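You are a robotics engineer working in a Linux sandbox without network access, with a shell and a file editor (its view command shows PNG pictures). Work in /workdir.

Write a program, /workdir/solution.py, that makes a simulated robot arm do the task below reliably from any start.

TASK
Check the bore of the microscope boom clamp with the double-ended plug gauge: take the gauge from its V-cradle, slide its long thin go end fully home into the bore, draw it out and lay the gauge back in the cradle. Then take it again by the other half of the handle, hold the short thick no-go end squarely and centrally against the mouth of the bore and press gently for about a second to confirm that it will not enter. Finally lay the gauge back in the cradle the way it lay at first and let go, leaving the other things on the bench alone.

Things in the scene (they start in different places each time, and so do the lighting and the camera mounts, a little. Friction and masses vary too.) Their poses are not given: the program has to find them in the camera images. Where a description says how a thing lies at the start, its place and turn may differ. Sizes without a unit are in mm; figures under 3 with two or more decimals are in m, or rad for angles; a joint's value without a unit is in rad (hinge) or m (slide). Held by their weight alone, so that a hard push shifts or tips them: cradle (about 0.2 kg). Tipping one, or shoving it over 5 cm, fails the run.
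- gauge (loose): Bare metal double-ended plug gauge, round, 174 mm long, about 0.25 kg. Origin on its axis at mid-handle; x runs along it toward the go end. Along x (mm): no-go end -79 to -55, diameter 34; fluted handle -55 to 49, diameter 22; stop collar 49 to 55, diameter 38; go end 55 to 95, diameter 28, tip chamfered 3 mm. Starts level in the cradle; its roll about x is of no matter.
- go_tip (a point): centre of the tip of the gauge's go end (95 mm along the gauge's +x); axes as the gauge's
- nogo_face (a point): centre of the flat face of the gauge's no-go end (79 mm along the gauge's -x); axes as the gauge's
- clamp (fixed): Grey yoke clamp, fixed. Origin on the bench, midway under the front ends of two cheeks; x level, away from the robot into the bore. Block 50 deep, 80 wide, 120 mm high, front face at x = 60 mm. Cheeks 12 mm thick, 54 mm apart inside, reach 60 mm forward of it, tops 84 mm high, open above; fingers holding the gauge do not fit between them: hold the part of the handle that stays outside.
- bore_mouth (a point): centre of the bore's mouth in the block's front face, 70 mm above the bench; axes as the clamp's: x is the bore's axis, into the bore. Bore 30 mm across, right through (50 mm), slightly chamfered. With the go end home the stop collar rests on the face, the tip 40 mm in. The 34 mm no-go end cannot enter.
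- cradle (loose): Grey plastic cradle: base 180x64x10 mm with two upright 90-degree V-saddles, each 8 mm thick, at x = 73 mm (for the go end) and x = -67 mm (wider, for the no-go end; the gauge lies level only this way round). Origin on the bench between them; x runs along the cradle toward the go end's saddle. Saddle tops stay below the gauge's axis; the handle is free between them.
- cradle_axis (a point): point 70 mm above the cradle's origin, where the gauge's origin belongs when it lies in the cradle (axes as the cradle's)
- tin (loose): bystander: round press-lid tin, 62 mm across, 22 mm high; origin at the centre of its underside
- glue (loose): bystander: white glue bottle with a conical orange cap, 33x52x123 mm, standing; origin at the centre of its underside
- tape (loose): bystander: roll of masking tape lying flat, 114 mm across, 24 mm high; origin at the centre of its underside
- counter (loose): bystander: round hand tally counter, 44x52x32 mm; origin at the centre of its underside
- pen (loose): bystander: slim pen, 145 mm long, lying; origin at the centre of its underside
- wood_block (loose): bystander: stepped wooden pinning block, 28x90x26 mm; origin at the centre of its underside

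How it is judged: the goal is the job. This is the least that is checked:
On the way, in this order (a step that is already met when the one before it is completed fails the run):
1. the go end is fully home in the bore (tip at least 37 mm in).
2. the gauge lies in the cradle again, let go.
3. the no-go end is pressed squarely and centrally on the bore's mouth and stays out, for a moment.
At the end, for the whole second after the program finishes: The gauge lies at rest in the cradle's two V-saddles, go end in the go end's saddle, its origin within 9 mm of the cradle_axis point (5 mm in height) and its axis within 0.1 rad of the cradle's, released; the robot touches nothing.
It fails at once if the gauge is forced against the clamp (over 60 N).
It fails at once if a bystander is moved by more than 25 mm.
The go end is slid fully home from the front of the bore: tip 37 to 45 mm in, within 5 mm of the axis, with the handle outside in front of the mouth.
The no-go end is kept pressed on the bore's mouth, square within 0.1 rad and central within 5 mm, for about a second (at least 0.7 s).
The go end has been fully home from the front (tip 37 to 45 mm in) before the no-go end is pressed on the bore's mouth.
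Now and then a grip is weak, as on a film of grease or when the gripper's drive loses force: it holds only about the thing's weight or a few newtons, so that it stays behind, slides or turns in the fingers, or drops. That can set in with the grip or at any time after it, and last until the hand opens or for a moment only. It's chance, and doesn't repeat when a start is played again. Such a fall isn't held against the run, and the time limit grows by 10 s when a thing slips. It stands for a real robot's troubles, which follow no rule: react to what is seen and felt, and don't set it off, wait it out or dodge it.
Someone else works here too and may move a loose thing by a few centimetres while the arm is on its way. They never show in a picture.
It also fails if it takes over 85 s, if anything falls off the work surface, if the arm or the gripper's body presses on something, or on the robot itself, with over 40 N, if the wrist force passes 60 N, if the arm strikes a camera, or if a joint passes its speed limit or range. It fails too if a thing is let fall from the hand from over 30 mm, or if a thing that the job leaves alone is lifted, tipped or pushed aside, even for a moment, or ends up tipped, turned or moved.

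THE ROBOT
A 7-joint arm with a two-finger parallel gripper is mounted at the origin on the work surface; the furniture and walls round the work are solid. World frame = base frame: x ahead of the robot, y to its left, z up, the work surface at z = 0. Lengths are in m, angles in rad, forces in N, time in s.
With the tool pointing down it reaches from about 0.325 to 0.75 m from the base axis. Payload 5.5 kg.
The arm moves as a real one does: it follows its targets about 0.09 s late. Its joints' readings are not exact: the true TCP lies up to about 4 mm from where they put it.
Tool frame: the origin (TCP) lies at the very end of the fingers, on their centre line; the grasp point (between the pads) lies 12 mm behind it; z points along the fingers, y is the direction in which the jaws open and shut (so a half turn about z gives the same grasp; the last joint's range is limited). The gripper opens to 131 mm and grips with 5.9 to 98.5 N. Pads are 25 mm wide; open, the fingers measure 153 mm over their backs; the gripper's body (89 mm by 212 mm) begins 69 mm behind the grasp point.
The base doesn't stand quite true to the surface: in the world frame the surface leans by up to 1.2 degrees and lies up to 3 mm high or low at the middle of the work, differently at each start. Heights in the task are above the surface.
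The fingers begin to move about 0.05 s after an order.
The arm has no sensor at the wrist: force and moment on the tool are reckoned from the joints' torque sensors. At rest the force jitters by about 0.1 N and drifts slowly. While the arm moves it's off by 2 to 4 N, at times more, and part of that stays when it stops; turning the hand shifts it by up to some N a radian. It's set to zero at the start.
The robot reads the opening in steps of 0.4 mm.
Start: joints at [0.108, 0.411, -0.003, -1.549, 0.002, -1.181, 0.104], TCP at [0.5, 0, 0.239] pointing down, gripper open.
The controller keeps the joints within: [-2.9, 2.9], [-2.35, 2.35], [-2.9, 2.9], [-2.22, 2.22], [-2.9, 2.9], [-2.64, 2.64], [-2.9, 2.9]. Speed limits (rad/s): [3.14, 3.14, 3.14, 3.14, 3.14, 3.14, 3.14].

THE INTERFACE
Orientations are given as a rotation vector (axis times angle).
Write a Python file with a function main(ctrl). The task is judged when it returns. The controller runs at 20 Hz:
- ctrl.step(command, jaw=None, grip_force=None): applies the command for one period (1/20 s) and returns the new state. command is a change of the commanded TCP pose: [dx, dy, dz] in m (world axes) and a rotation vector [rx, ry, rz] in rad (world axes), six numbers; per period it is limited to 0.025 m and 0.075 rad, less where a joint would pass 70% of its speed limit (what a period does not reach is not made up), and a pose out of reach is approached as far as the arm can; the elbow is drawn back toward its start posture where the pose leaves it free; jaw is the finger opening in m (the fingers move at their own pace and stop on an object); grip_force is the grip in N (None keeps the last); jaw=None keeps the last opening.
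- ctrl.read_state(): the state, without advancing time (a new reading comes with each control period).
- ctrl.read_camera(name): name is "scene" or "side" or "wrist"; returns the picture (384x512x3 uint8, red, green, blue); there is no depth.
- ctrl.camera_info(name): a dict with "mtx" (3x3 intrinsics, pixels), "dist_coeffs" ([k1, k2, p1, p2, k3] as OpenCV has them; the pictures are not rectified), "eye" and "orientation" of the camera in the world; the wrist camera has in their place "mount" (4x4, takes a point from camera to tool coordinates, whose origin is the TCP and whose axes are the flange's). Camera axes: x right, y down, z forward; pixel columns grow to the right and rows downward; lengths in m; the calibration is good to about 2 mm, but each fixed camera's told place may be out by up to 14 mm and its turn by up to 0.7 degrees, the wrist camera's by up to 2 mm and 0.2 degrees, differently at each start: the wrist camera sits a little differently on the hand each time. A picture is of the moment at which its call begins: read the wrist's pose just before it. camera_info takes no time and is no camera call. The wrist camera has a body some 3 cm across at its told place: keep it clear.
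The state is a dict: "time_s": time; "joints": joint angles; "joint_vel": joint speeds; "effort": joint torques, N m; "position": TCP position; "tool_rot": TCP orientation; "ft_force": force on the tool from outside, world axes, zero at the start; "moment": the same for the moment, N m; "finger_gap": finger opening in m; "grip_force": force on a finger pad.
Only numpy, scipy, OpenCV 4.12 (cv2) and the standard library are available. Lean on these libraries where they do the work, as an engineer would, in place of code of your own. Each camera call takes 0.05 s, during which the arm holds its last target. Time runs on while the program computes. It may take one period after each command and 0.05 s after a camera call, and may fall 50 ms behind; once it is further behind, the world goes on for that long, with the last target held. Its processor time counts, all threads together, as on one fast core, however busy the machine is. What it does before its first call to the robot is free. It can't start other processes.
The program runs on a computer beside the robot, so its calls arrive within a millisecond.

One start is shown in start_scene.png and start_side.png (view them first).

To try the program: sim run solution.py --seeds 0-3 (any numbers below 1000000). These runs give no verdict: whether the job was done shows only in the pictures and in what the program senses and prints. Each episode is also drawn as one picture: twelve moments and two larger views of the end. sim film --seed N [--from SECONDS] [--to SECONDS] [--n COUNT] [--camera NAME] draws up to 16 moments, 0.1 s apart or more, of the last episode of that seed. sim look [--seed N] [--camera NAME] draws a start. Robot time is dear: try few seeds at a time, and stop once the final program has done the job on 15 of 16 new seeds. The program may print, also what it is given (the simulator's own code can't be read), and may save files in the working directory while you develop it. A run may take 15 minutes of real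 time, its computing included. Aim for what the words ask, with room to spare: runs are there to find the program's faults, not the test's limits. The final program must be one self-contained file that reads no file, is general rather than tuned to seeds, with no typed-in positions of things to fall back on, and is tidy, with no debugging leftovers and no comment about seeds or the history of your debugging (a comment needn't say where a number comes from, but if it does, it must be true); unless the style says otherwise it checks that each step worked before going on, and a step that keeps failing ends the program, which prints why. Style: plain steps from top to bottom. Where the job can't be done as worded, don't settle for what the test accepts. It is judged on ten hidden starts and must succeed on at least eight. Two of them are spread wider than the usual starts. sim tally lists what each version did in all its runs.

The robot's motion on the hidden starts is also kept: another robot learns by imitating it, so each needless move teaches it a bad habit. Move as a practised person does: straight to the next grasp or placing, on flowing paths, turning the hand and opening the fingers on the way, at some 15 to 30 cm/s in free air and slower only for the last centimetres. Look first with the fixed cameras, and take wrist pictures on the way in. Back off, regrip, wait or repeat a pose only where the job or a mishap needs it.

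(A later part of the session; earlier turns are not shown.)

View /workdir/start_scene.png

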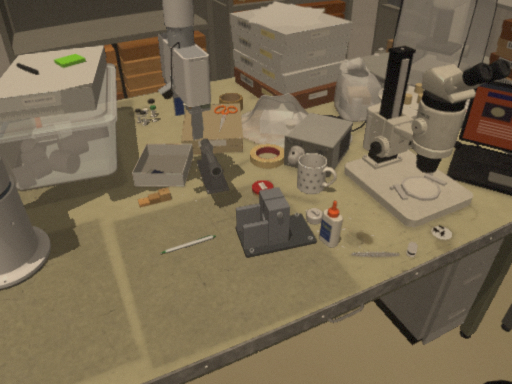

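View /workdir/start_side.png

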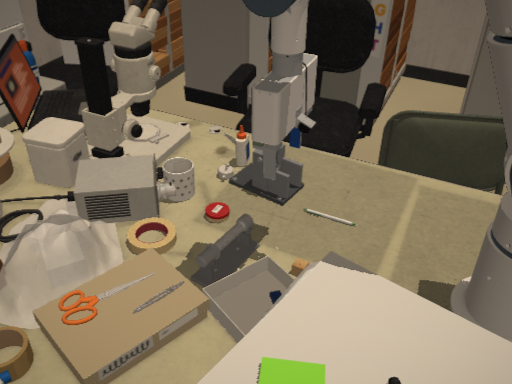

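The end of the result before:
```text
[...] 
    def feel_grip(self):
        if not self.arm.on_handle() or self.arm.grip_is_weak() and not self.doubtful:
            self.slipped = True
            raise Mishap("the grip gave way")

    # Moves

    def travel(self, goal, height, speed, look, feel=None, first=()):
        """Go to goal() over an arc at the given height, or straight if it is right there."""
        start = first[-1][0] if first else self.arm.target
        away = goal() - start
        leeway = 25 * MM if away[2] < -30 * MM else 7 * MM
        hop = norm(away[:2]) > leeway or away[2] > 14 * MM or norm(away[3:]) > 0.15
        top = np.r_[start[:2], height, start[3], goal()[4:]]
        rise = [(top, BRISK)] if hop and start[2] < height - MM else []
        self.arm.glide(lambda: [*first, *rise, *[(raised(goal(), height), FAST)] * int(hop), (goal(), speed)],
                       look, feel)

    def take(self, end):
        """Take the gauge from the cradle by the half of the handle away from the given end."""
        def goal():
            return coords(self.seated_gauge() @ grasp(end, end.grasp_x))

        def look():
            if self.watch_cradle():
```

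```bash
cd /workdir/dev; python3 - <<'E'
import pickle,numpy as np,glob,re
from scipy.spatial.transform import Rotation as R
np.set_printoptions(precision=2,suppress=True,linewidth=200)
for f in sorted(glob.glob('/workdir/data/r[0-9]*.pkl'),key=lambda f:int(re.findall(r'\d+',f)[0])):
  L=pickle.load(open(f,'rb'))
  q=np.array([s[2]['joints'] for s in L['steps']])
  T=[t for t in L['trace'] if t[1]=='locate']
  try: print(f[14:],[(t[4][0][:2,3],round(float(np.arctan2(t[4][0][1,0],t[4][0][0,0])),2)) for t in T],q.min(0)[[3,5,6]],q.max(0)[[1,6]])
  except Exception as e: pass
E
```

```bash
cd /workdir; sim run solution.py --seeds 100-103
```

```text
r0.pkl [(array([ 0.5 , -0.04]), -0.18), (array([ 0.57, -0.31]), 1.66)] [-1.92 -1.22 -1.98] [0.96 1.1 ]
r1.pkl [(array([0.57, 0.1 ]), -0.03), (array([ 0.59, -0.2 ]), 1.38)] [-1.69 -1.18 -1.58] [0.93 1.54]
r2.pkl [(array([ 0.49, -0.03]), 0.17), (array([ 0.52, -0.22]), 1.28)] [-1.98 -1.27 -1.61] [0.89 1.5 ]
r3.pkl [(array([ 0.5 , -0.01]), 0.21), (array([ 0.44, -0.2 ]), 1.64)] [-1.93 -1.18 -1.98] [0.8  1.08]
r5.pkl [(array([0.53, 0.  ]), 0.08), (array([ 0.47, -0.28]), 1.49)] [-1.85 -1.18 -1.91] [0.86 1.16]
r6.pkl [(array([ 0.46, -0.33]), -0.15), (array([ 0.55, -0.13]), 1.43)] [-1.75 -1.18 -1.53] [0.87 1.56]
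r7.pkl [(array([0.55, 0.03]), 0.03), (array([ 0.48, -0.19]), 1.91)] [-1.78 -1.18 -2.16] [0.81 0.88]
r11.pkl [(array([ 0.44, -0.1 ]), 0.17), (array([ 0.56, -0.33]), 1.6)] [-2.07 -1.23 -1.98] [0.97 1.1 ]
r12.pkl [(array([ 0.58, -0.23]), -0.03), (array([0.57, 0.09]), 1.35)] [-1.65 -1.18 -1.04] [0.89 2.03]
r13.pkl [(array([0.58, 0.02]), -0.25), (array([ 0.58, -0.28]), 1.32)] [-1.71 -1.21 -1.6 ] [0.98 1.5 ]
r14.pkl [(array([0.53, 0.03]), 0.0), (array([ 0.58, -0.35]), 1.43)] [-1.87 -1.26 -1.81] [1.01 1.31]
r15.pkl [(array([ 0.51, -0.02]), 0.23), (array([ 0.5 , -0.22]), 1.88)] [-1.91 -1.18 -2.18] [0.85 0.95]
r16.pkl [(array([0.51, 0.01]), -0.25), (array([ 0.5 , -0.33]), 1.67)] [-1.57 -2.19 -2.08] [1.27 1.28]
r17.pkl [(array([0.46, 0.  ]), -0.28), (array([ 0.44, -0.34]), 1.34)] [-1.64 -1.22 -1.92] [0.74 0.1 ]
r18.pkl [(array([ 0.53, -0.07]), -0.12), (array([ 0.5 , -0.32]), 1.37)] [-1.86 -1.27 -1.85] [0.88 1.27]
r19.pkl [(array([0.53, 0.  ]), 0.07), (array([ 0.55, -0.18]), 1.86)] [-1.85 -1.18 -2.03] [0.89 1.22]
r20.pkl [(array([0.58, 0.05]), -0.21), (array([ 0.42, -0.3 ]), 1.26)] [-1.84 -1.18 -1.84] [0.81 1.29]
r21.pkl [(array([ 0.41, -0.39]), 0.13), (array([ 0.45, -0.12]), 1.45)] [-1.91 -1.18 -1.64] [0.78 1.47]
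r22.pkl [(array([ 0.53, -0.03]), 0.18), (array([ 0.51, -0.3 ]), 1.85)] [-1.89 -1.18 -2.22] [0.88 0.82]
r23.pkl [(array([0.57, 0.09]), -0.22), (array([ 0.58, -0.18]), 1.89)] [-1.68 -1.27 -2.02] [0.9  1.06]
r24.pkl [(array([ 0.56, -0.11]), 0.09), (array([ 0.5, -0.3]), 1.49)] [-1.74 -1.18 -1.91] [0.88 1.16]
r25.pkl [(array([ 0.46, -0.04]), -0.15), (array([ 0.54, -0.34]), 1.52)] [-2.02 -1.18 -1.92] [0.95 1.18]
r26.pkl [(array([0.57, 0.08]), -0.15), (array([ 0.56, -0.26]), 1.85)] [-1.69 -1.18 -2.16] [0.91 0.96]
r27.pkl [(array([ 0.45, -0.02]), 0.07), (array([ 0.56, -0.22]), 1.65)] [-2.07 -1.18 -1.88] [0.91 1.18]
r28.pkl [(array([ 0.59, -0.24]), -0.09), (array([ 0.54, -0.08]), 1.23)] [-1.72 -1.18 -1.29] [0.85 1.81]
r29.pkl [(array([ 0.46, -0.02]), -0.19), (array([ 0.51, -0.3 ]), 1.87)] [-2.03 -1.18 -2.29] [0.88 0.81]
r30.pkl [(array([ 0.41, -0.33]), -0.02), (array([ 0.6 , -0.01]), 1.66)] [-1.88 -1.18 -1.53] [0.92 1.58]
r31.pkl [(array([ 0.48, -0.05]), -0.24), (array([ 0.55, -0.32]), 1.8)] [-1.97 -1.19 -2.15] [0.94 0.9 ]
```

```text
seed 100: ran (25.79 s, 0.44 s of it while the program computed)
  peaks (forces smoothed over 0.04 s; joint_speed as a share of its limit): {'wrist_N': 14.77, 'joint_speed': 0.49}
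  printed:
    go end home, 40.1 mm in
    no-go end stays out, 2.4 mm off centre
    done: the gauge lies in its cradle
seed 101: ran (26.15 s, 0.55 s of it while the program computed)
  peaks (forces smoothed over 0.04 s; joint_speed as a share of its limit): {'wrist_N': 11.52, 'joint_speed': 0.59}
  printed:
    go end home, 40.2 mm in
    no-go end stays out, 1.1 mm off centre
    done: the gauge lies in its cradle
seed 102: ran (26.18 s, 0.48 s of it while the program computed)
  peaks (forces smoothed over 0.04 s; joint_speed as a share of its limit): {'wrist_N': 12.04, 'joint_speed': 0.55}
  printed:
    go end home, 40.1 mm in
    no-go end stays out, 0.6 mm off centre
    done: the gauge lies in its cradle
seed 103: ran (28.73 s, 0.53 s of it while the program computed)
  peaks (forces smoothed over 0.04 s; joint_speed as a share of its limit): {'wrist_N': 14.74, 'joint_speed': 0.49}
  printed:
    go end home, 40.2 mm in
    during the no-go check: the grip gave way
    no-go end stays out, 1.2 mm off centre
    done: the gauge lies in its cradle
seed 100 drawn, picture: /workdir/pics/film_66_100.png
seed 101 drawn, picture: /workdir/pics/film_66_101.png
seed 102 drawn, picture: /workdir/pics/film_66_102.png
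seed 103 drawn, picture: /workdir/pics/film_66_103.png
4 run
```

```bash
cd /workdir; cat > dev/ends.py <<'E'
import sys,glob,cv2,numpy as np,os
ims=[cv2.imread(max(glob.glob(f'/workdir/pics/film_*_{k}.png'),key=os.path.getmtime))[675:] for k in sys.argv[1:]]
ims=[np.hstack([i[:340,170:420],i[30:370,700:1100]]) for i in ims]
cv2.imwrite('/workdir/pics/z.png',np.vstack([np.hstack(ims[i:i+2]) for i in range(0,len(ims),2)]))
E
python3 dev/ends.py 100 101 102 103; sim film --seed 100 --from 5.5 --to 22 --n 16 --camera side
```

View /workdir/pics/z.png

View /workdir/pics/part_6_100.png

```text
picture: /workdir/pics/part_6_100.png
```

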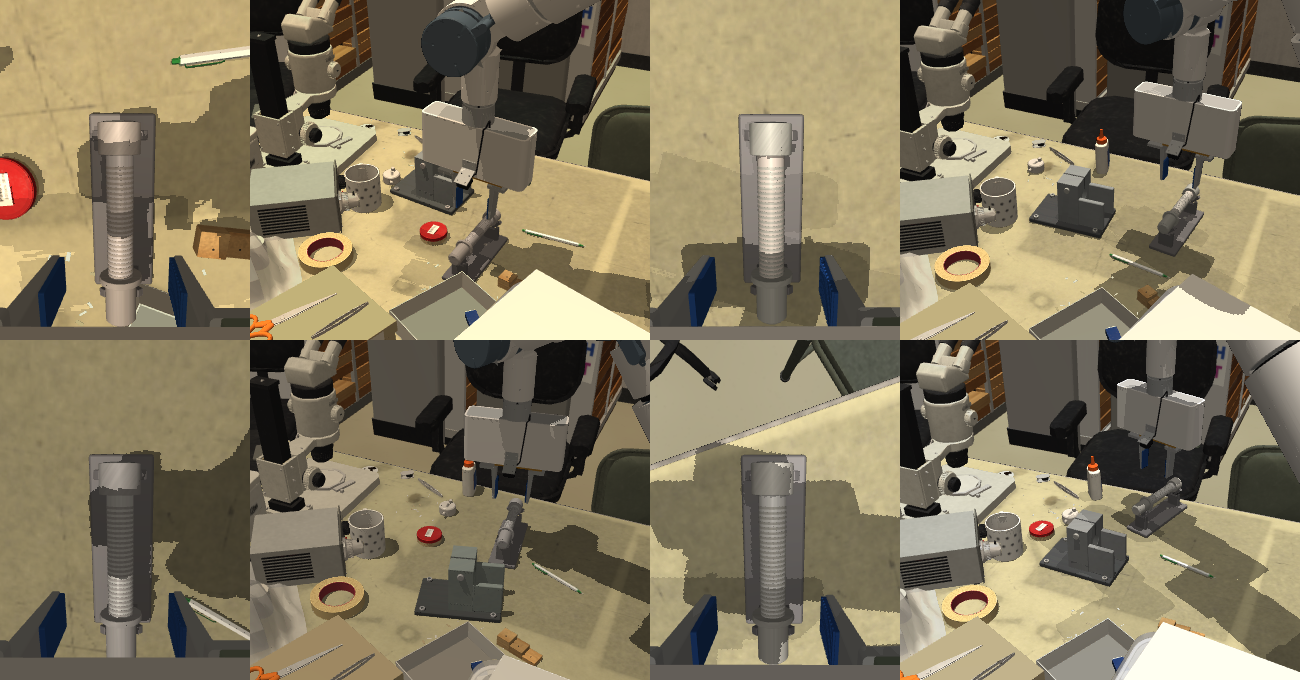

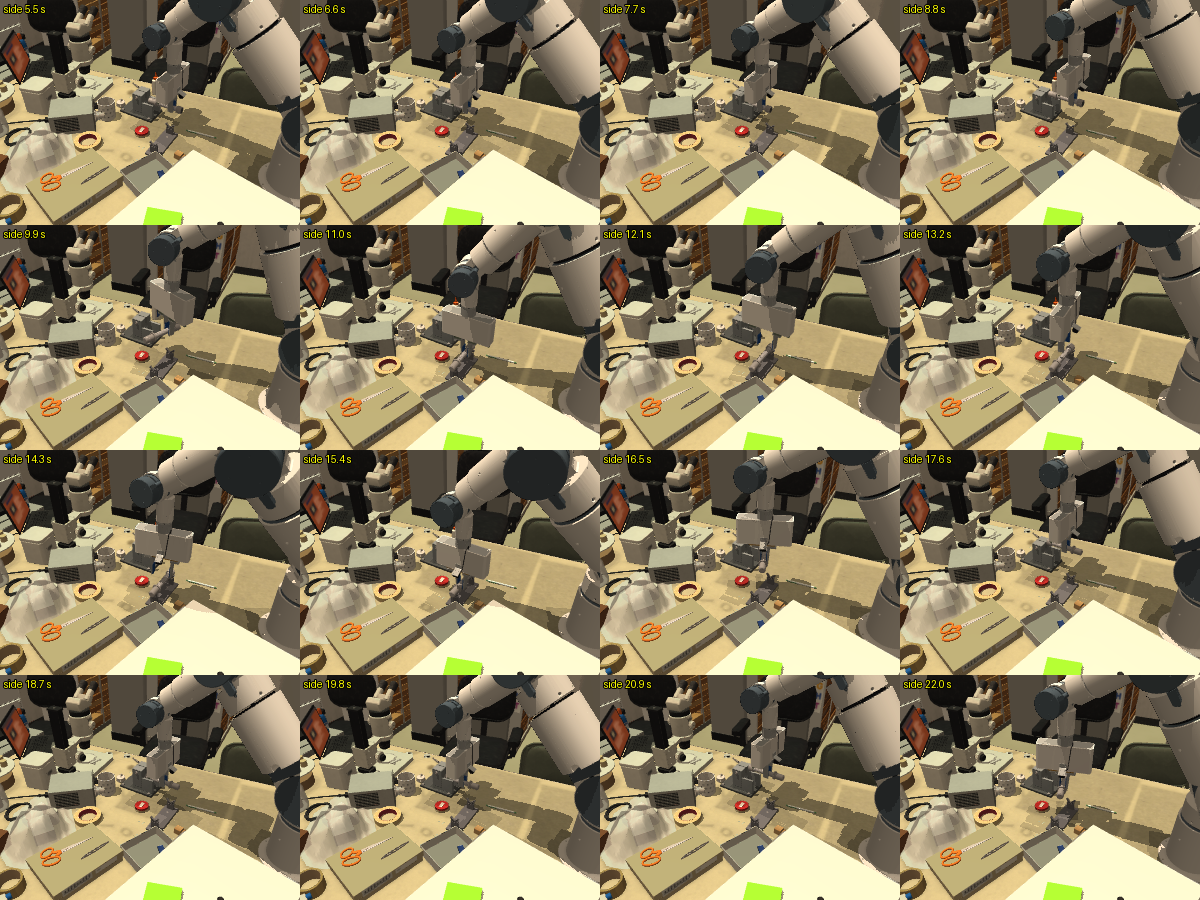

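```bash
cd /workdir; sim run solution.py --seeds 104-107 | grep -v drawn; python3 dev/ends.py 104 105 106 107
```

View /workdir/pics/z.png

```text
seed 104: ran (25.74 s, 0.54 s of it while the program computed)
  peaks (forces smoothed over 0.04 s; joint_speed as a share of its limit): {'wrist_N': 14.56, 'joint_speed': 0.55}
  printed:
    go end home, 39.9 mm in
    no-go end stays out, 0.6 mm off centre
    done: the gauge lies in its cradle
seed 105: ran (27.85 s, 0.55 s of it while the program computed)
  peaks (forces smoothed over 0.04 s; joint_speed as a share of its limit): {'wrist_N': 9.04, 'joint_speed': 0.43}
  printed:
    go end home, 40.4 mm in
    no-go end stays out, 0.5 mm off centre
    done: the gauge lies in its cradle
seed 106: ran (26.12 s, 0.53 s of it while the program computed)
  peaks (forces smoothed over 0.04 s; joint_speed as a share of its limit): {'wrist_N': 11.71, 'joint_speed': 0.5}
  printed:
    go end home, 40.2 mm in
    no-go end stays out, 1.4 mm off centre
    done: the gauge lies in its cradle
seed 107: ran (26.14 s, 0.59 s of it while the program computed)
  peaks (forces smoothed over 0.04 s; joint_speed as a share of its limit): {'wrist_N': 13.39, 'joint_speed': 0.56}
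  printed:
    go end home, 40.2 mm in
    no-go end stays out, 0.8 mm off centre
    done: the gauge lies in its cradle
4 run
```

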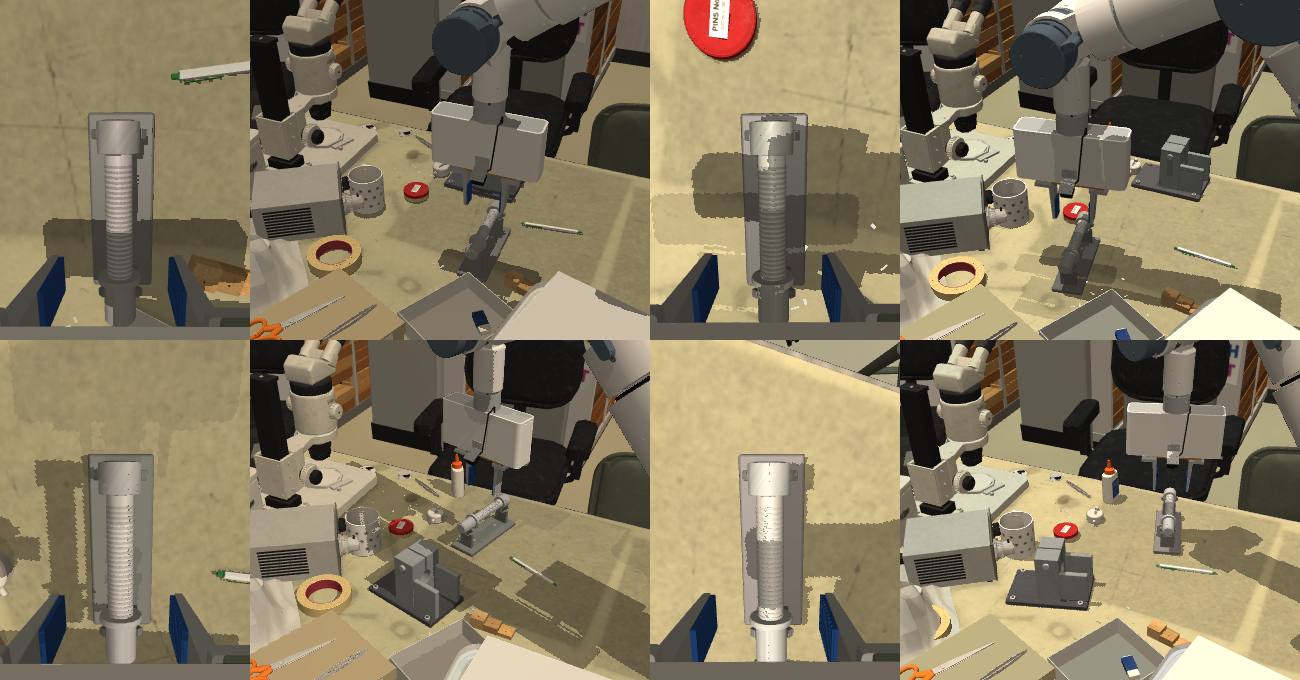

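```bash
cd /workdir; sim run solution.py --seeds 108-111 | grep -v drawn; python3 dev/ends.py 108 109 110 111
```

View /workdir/pics/z.png

```text
seed 108: ran (25.83 s, 0.48 s of it while the program computed)
  peaks (forces smoothed over 0.04 s; joint_speed as a share of its limit): {'wrist_N': 11.13, 'joint_speed': 0.5}
  printed:
    go end home, 40.4 mm in
    no-go end stays out, 1.0 mm off centre
    done: the gauge lies in its cradle
seed 109: ran (30.1 s, 0.6 s of it while the program computed)
  peaks (forces smoothed over 0.04 s; joint_speed as a share of its limit): {'wrist_N': 9.61, 'joint_speed': 0.46}
  printed:
    go end home, 40.0 mm in
    during the no-go check: the gauge moved in the fingers
    no-go end stays out, 1.1 mm off centre
    done: the gauge lies in its cradle
seed 110: ran (36.51 s, 0.61 s of it while the program computed)
  peaks (forces smoothed over 0.04 s; joint_speed as a share of its limit): {'wrist_N': 11.63, 'joint_speed': 0.47}
  printed:
    during the go check: the grip gave way
    go end home, 40.1 mm in
    no-go end stays out, 0.6 mm off centre
    done: the gauge lies in its cradle
seed 111: ran (25.7 s, 0.5 s of it while the program computed)
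  peaks (forces smoothed over 0.04 s; joint_speed as a share of its limit): {'wrist_N': 12.67, 'joint_speed': 0.54}
  printed:
    go end home, 40.2 mm in
    no-go end stays out, 0.3 mm off centre
    done: the gauge lies in its cradle
4 run
```

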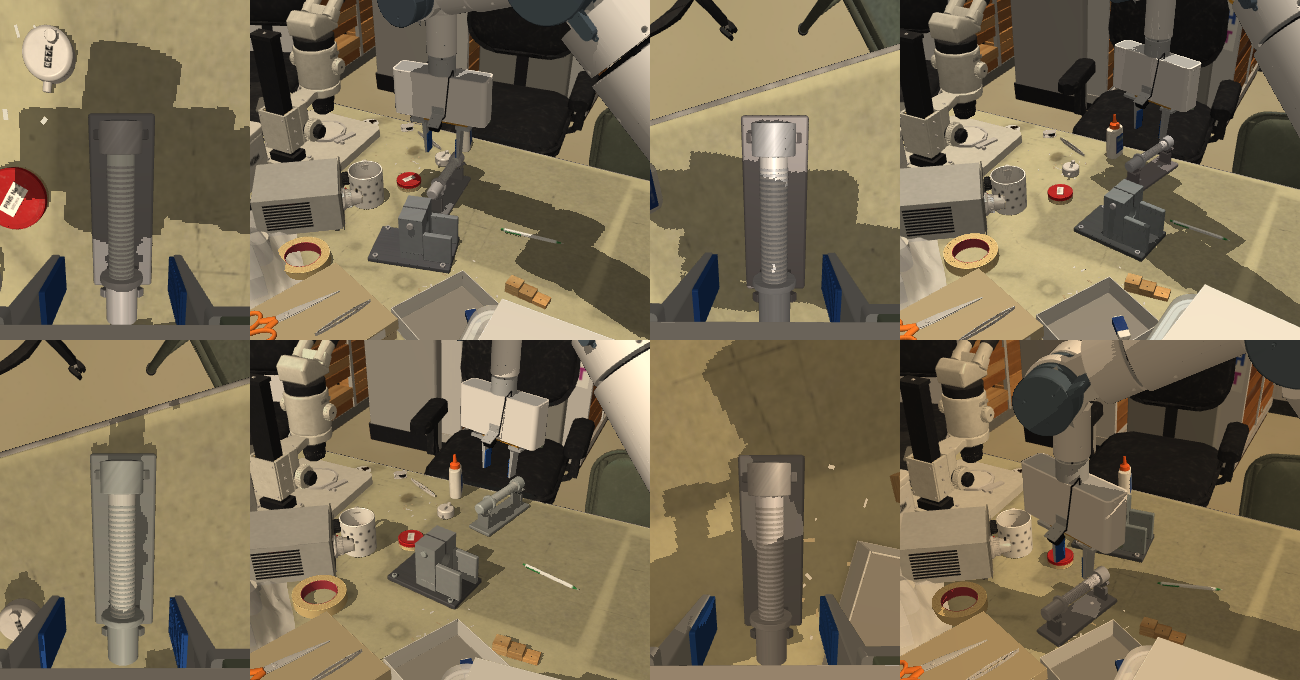

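```bash
cd /workdir; sim run solution.py --seeds 112-115 | grep -v drawn; python3 dev/ends.py 112 113 114 115; sim tally
```

View /workdir/pics/z.png

```text
seed 112: ran (27.84 s, 0.49 s of it while the program computed)
  peaks (forces smoothed over 0.04 s; joint_speed as a share of its limit): {'wrist_N': 10.59, 'joint_speed': 0.43}
  printed:
    go end home, 40.7 mm in
    no-go end stays out, 0.2 mm off centre
    done: the gauge lies in its cradle
seed 113: ran (26.45 s, 0.5 s of it while the program computed)
  peaks (forces smoothed over 0.04 s; joint_speed as a share of its limit): {'wrist_N': 11.46, 'joint_speed': 0.49}
  printed:
    go end home, 40.1 mm in
    no-go end stays out, 0.1 mm off centre
    done: the gauge lies in its cradle
seed 114: ran (26.4 s, 0.5 s of it while the program computed)
  peaks (forces smoothed over 0.04 s; joint_speed as a share of its limit): {'wrist_N': 12.22, 'joint_speed': 0.5}
  printed:
    go end home, 40.0 mm in
    no-go end stays out, 0.7 mm off centre
    done: the gauge lies in its cradle
seed 115: ran (26.2 s, 0.55 s of it while the program computed)
  peaks (forces smoothed over 0.04 s; joint_speed as a share of its limit): {'wrist_N': 10.11, 'joint_speed': 0.55}
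  printed:
    go end home, 39.8 mm in
    no-go end stays out, 0.7 mm off centre
    done: the gauge lies in its cradle
4 run
versions 1-6: 42 runs
version 7, dev/run.py: 4 runs, on seeds 15-18; peak wrist force 18 N, highest fall 82 mm, largest shift of a thing to be left alone 0 mm
version 8, dev/run.py: 2 runs, on seeds 19-20; peak wrist force 13 N, highest fall 96 mm, largest shift of a thing to be left alone 50 mm
version 9, dev/run.py: 1 runs, on seeds 21; peak wrist force 14 N, highest fall 20 mm, largest shift of a thing to be left alone 0 mm
version 10, dev/run.py: 1 runs, on seeds 22; peak wrist force 21 N, highest fall 2 mm, largest shift of a thing to be left alone 0 mm
version 11, dev/run.py: 1 runs, on seeds 23; peak wrist force 12 N, highest fall 33 mm, largest shift of a thing to be left alone 0 mm
version 12, dev/run.py: 1 runs, on seeds 24; peak wrist force 13 N, highest fall 3 mm, largest shift of a thing to be left alone 0 mm
version 13, dev/run.py: 3 runs, on seeds 24-26; peak wrist force 14 N, highest fall 0 mm, largest shift of a thing to be left alone 0 mm
version 14, dev/run.py: 4 runs, on seeds 26-29; peak wrist force 16 N, highest fall 0 mm, largest shift of a thing to be left alone 0 mm
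version 15, dev/run.py: 1 runs, on seeds 30; peak wrist force 11 N, highest fall 23 mm, largest shift of a thing to be left alone 0 mm
version 16, dev/run.py: 1 runs, on seeds 31; peak wrist force 46 N, highest fall 32 mm, largest shift of a thing to be left alone 104 mm
version 17, dev/run.py: 1 runs, on seeds 31; peak wrist force 12 N, highest fall 45 mm, largest shift of a thing to be left alone 64 mm
version 18, solution.py as it stands: 16 runs, on seeds 100-115; peak wrist force 15 N, highest fall 0 mm, largest shift of a thing to be left alone 0 mm
```

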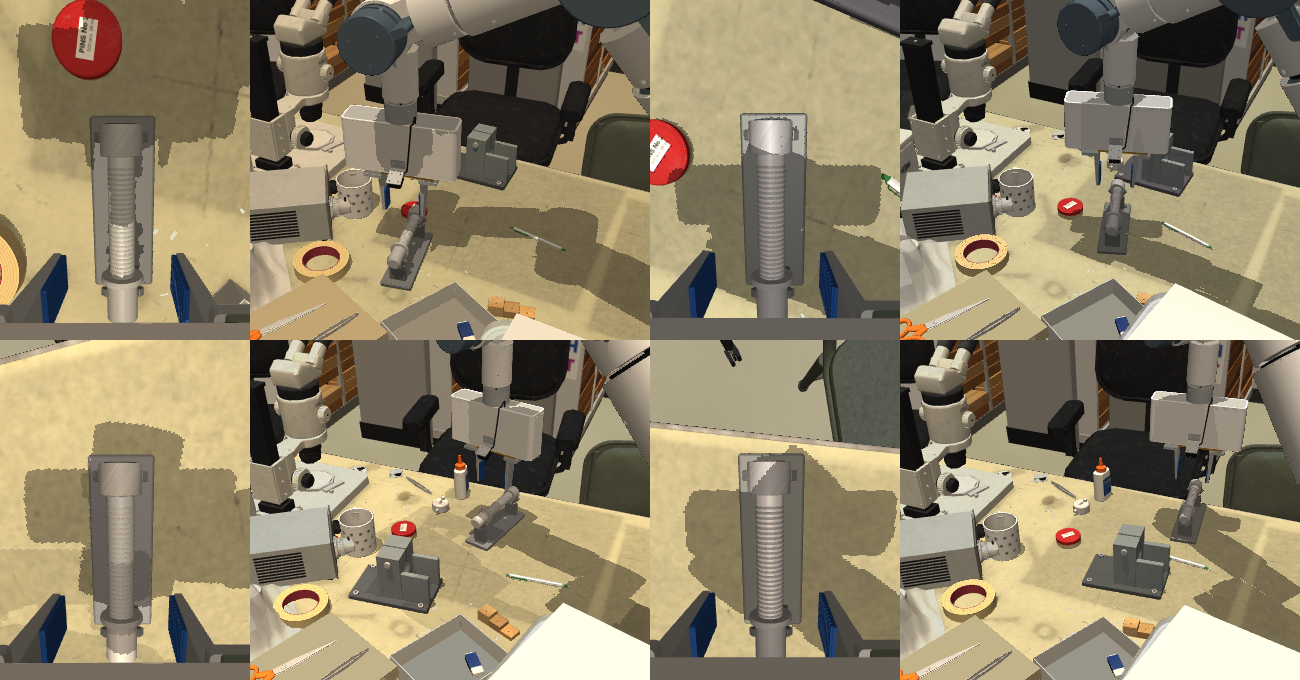

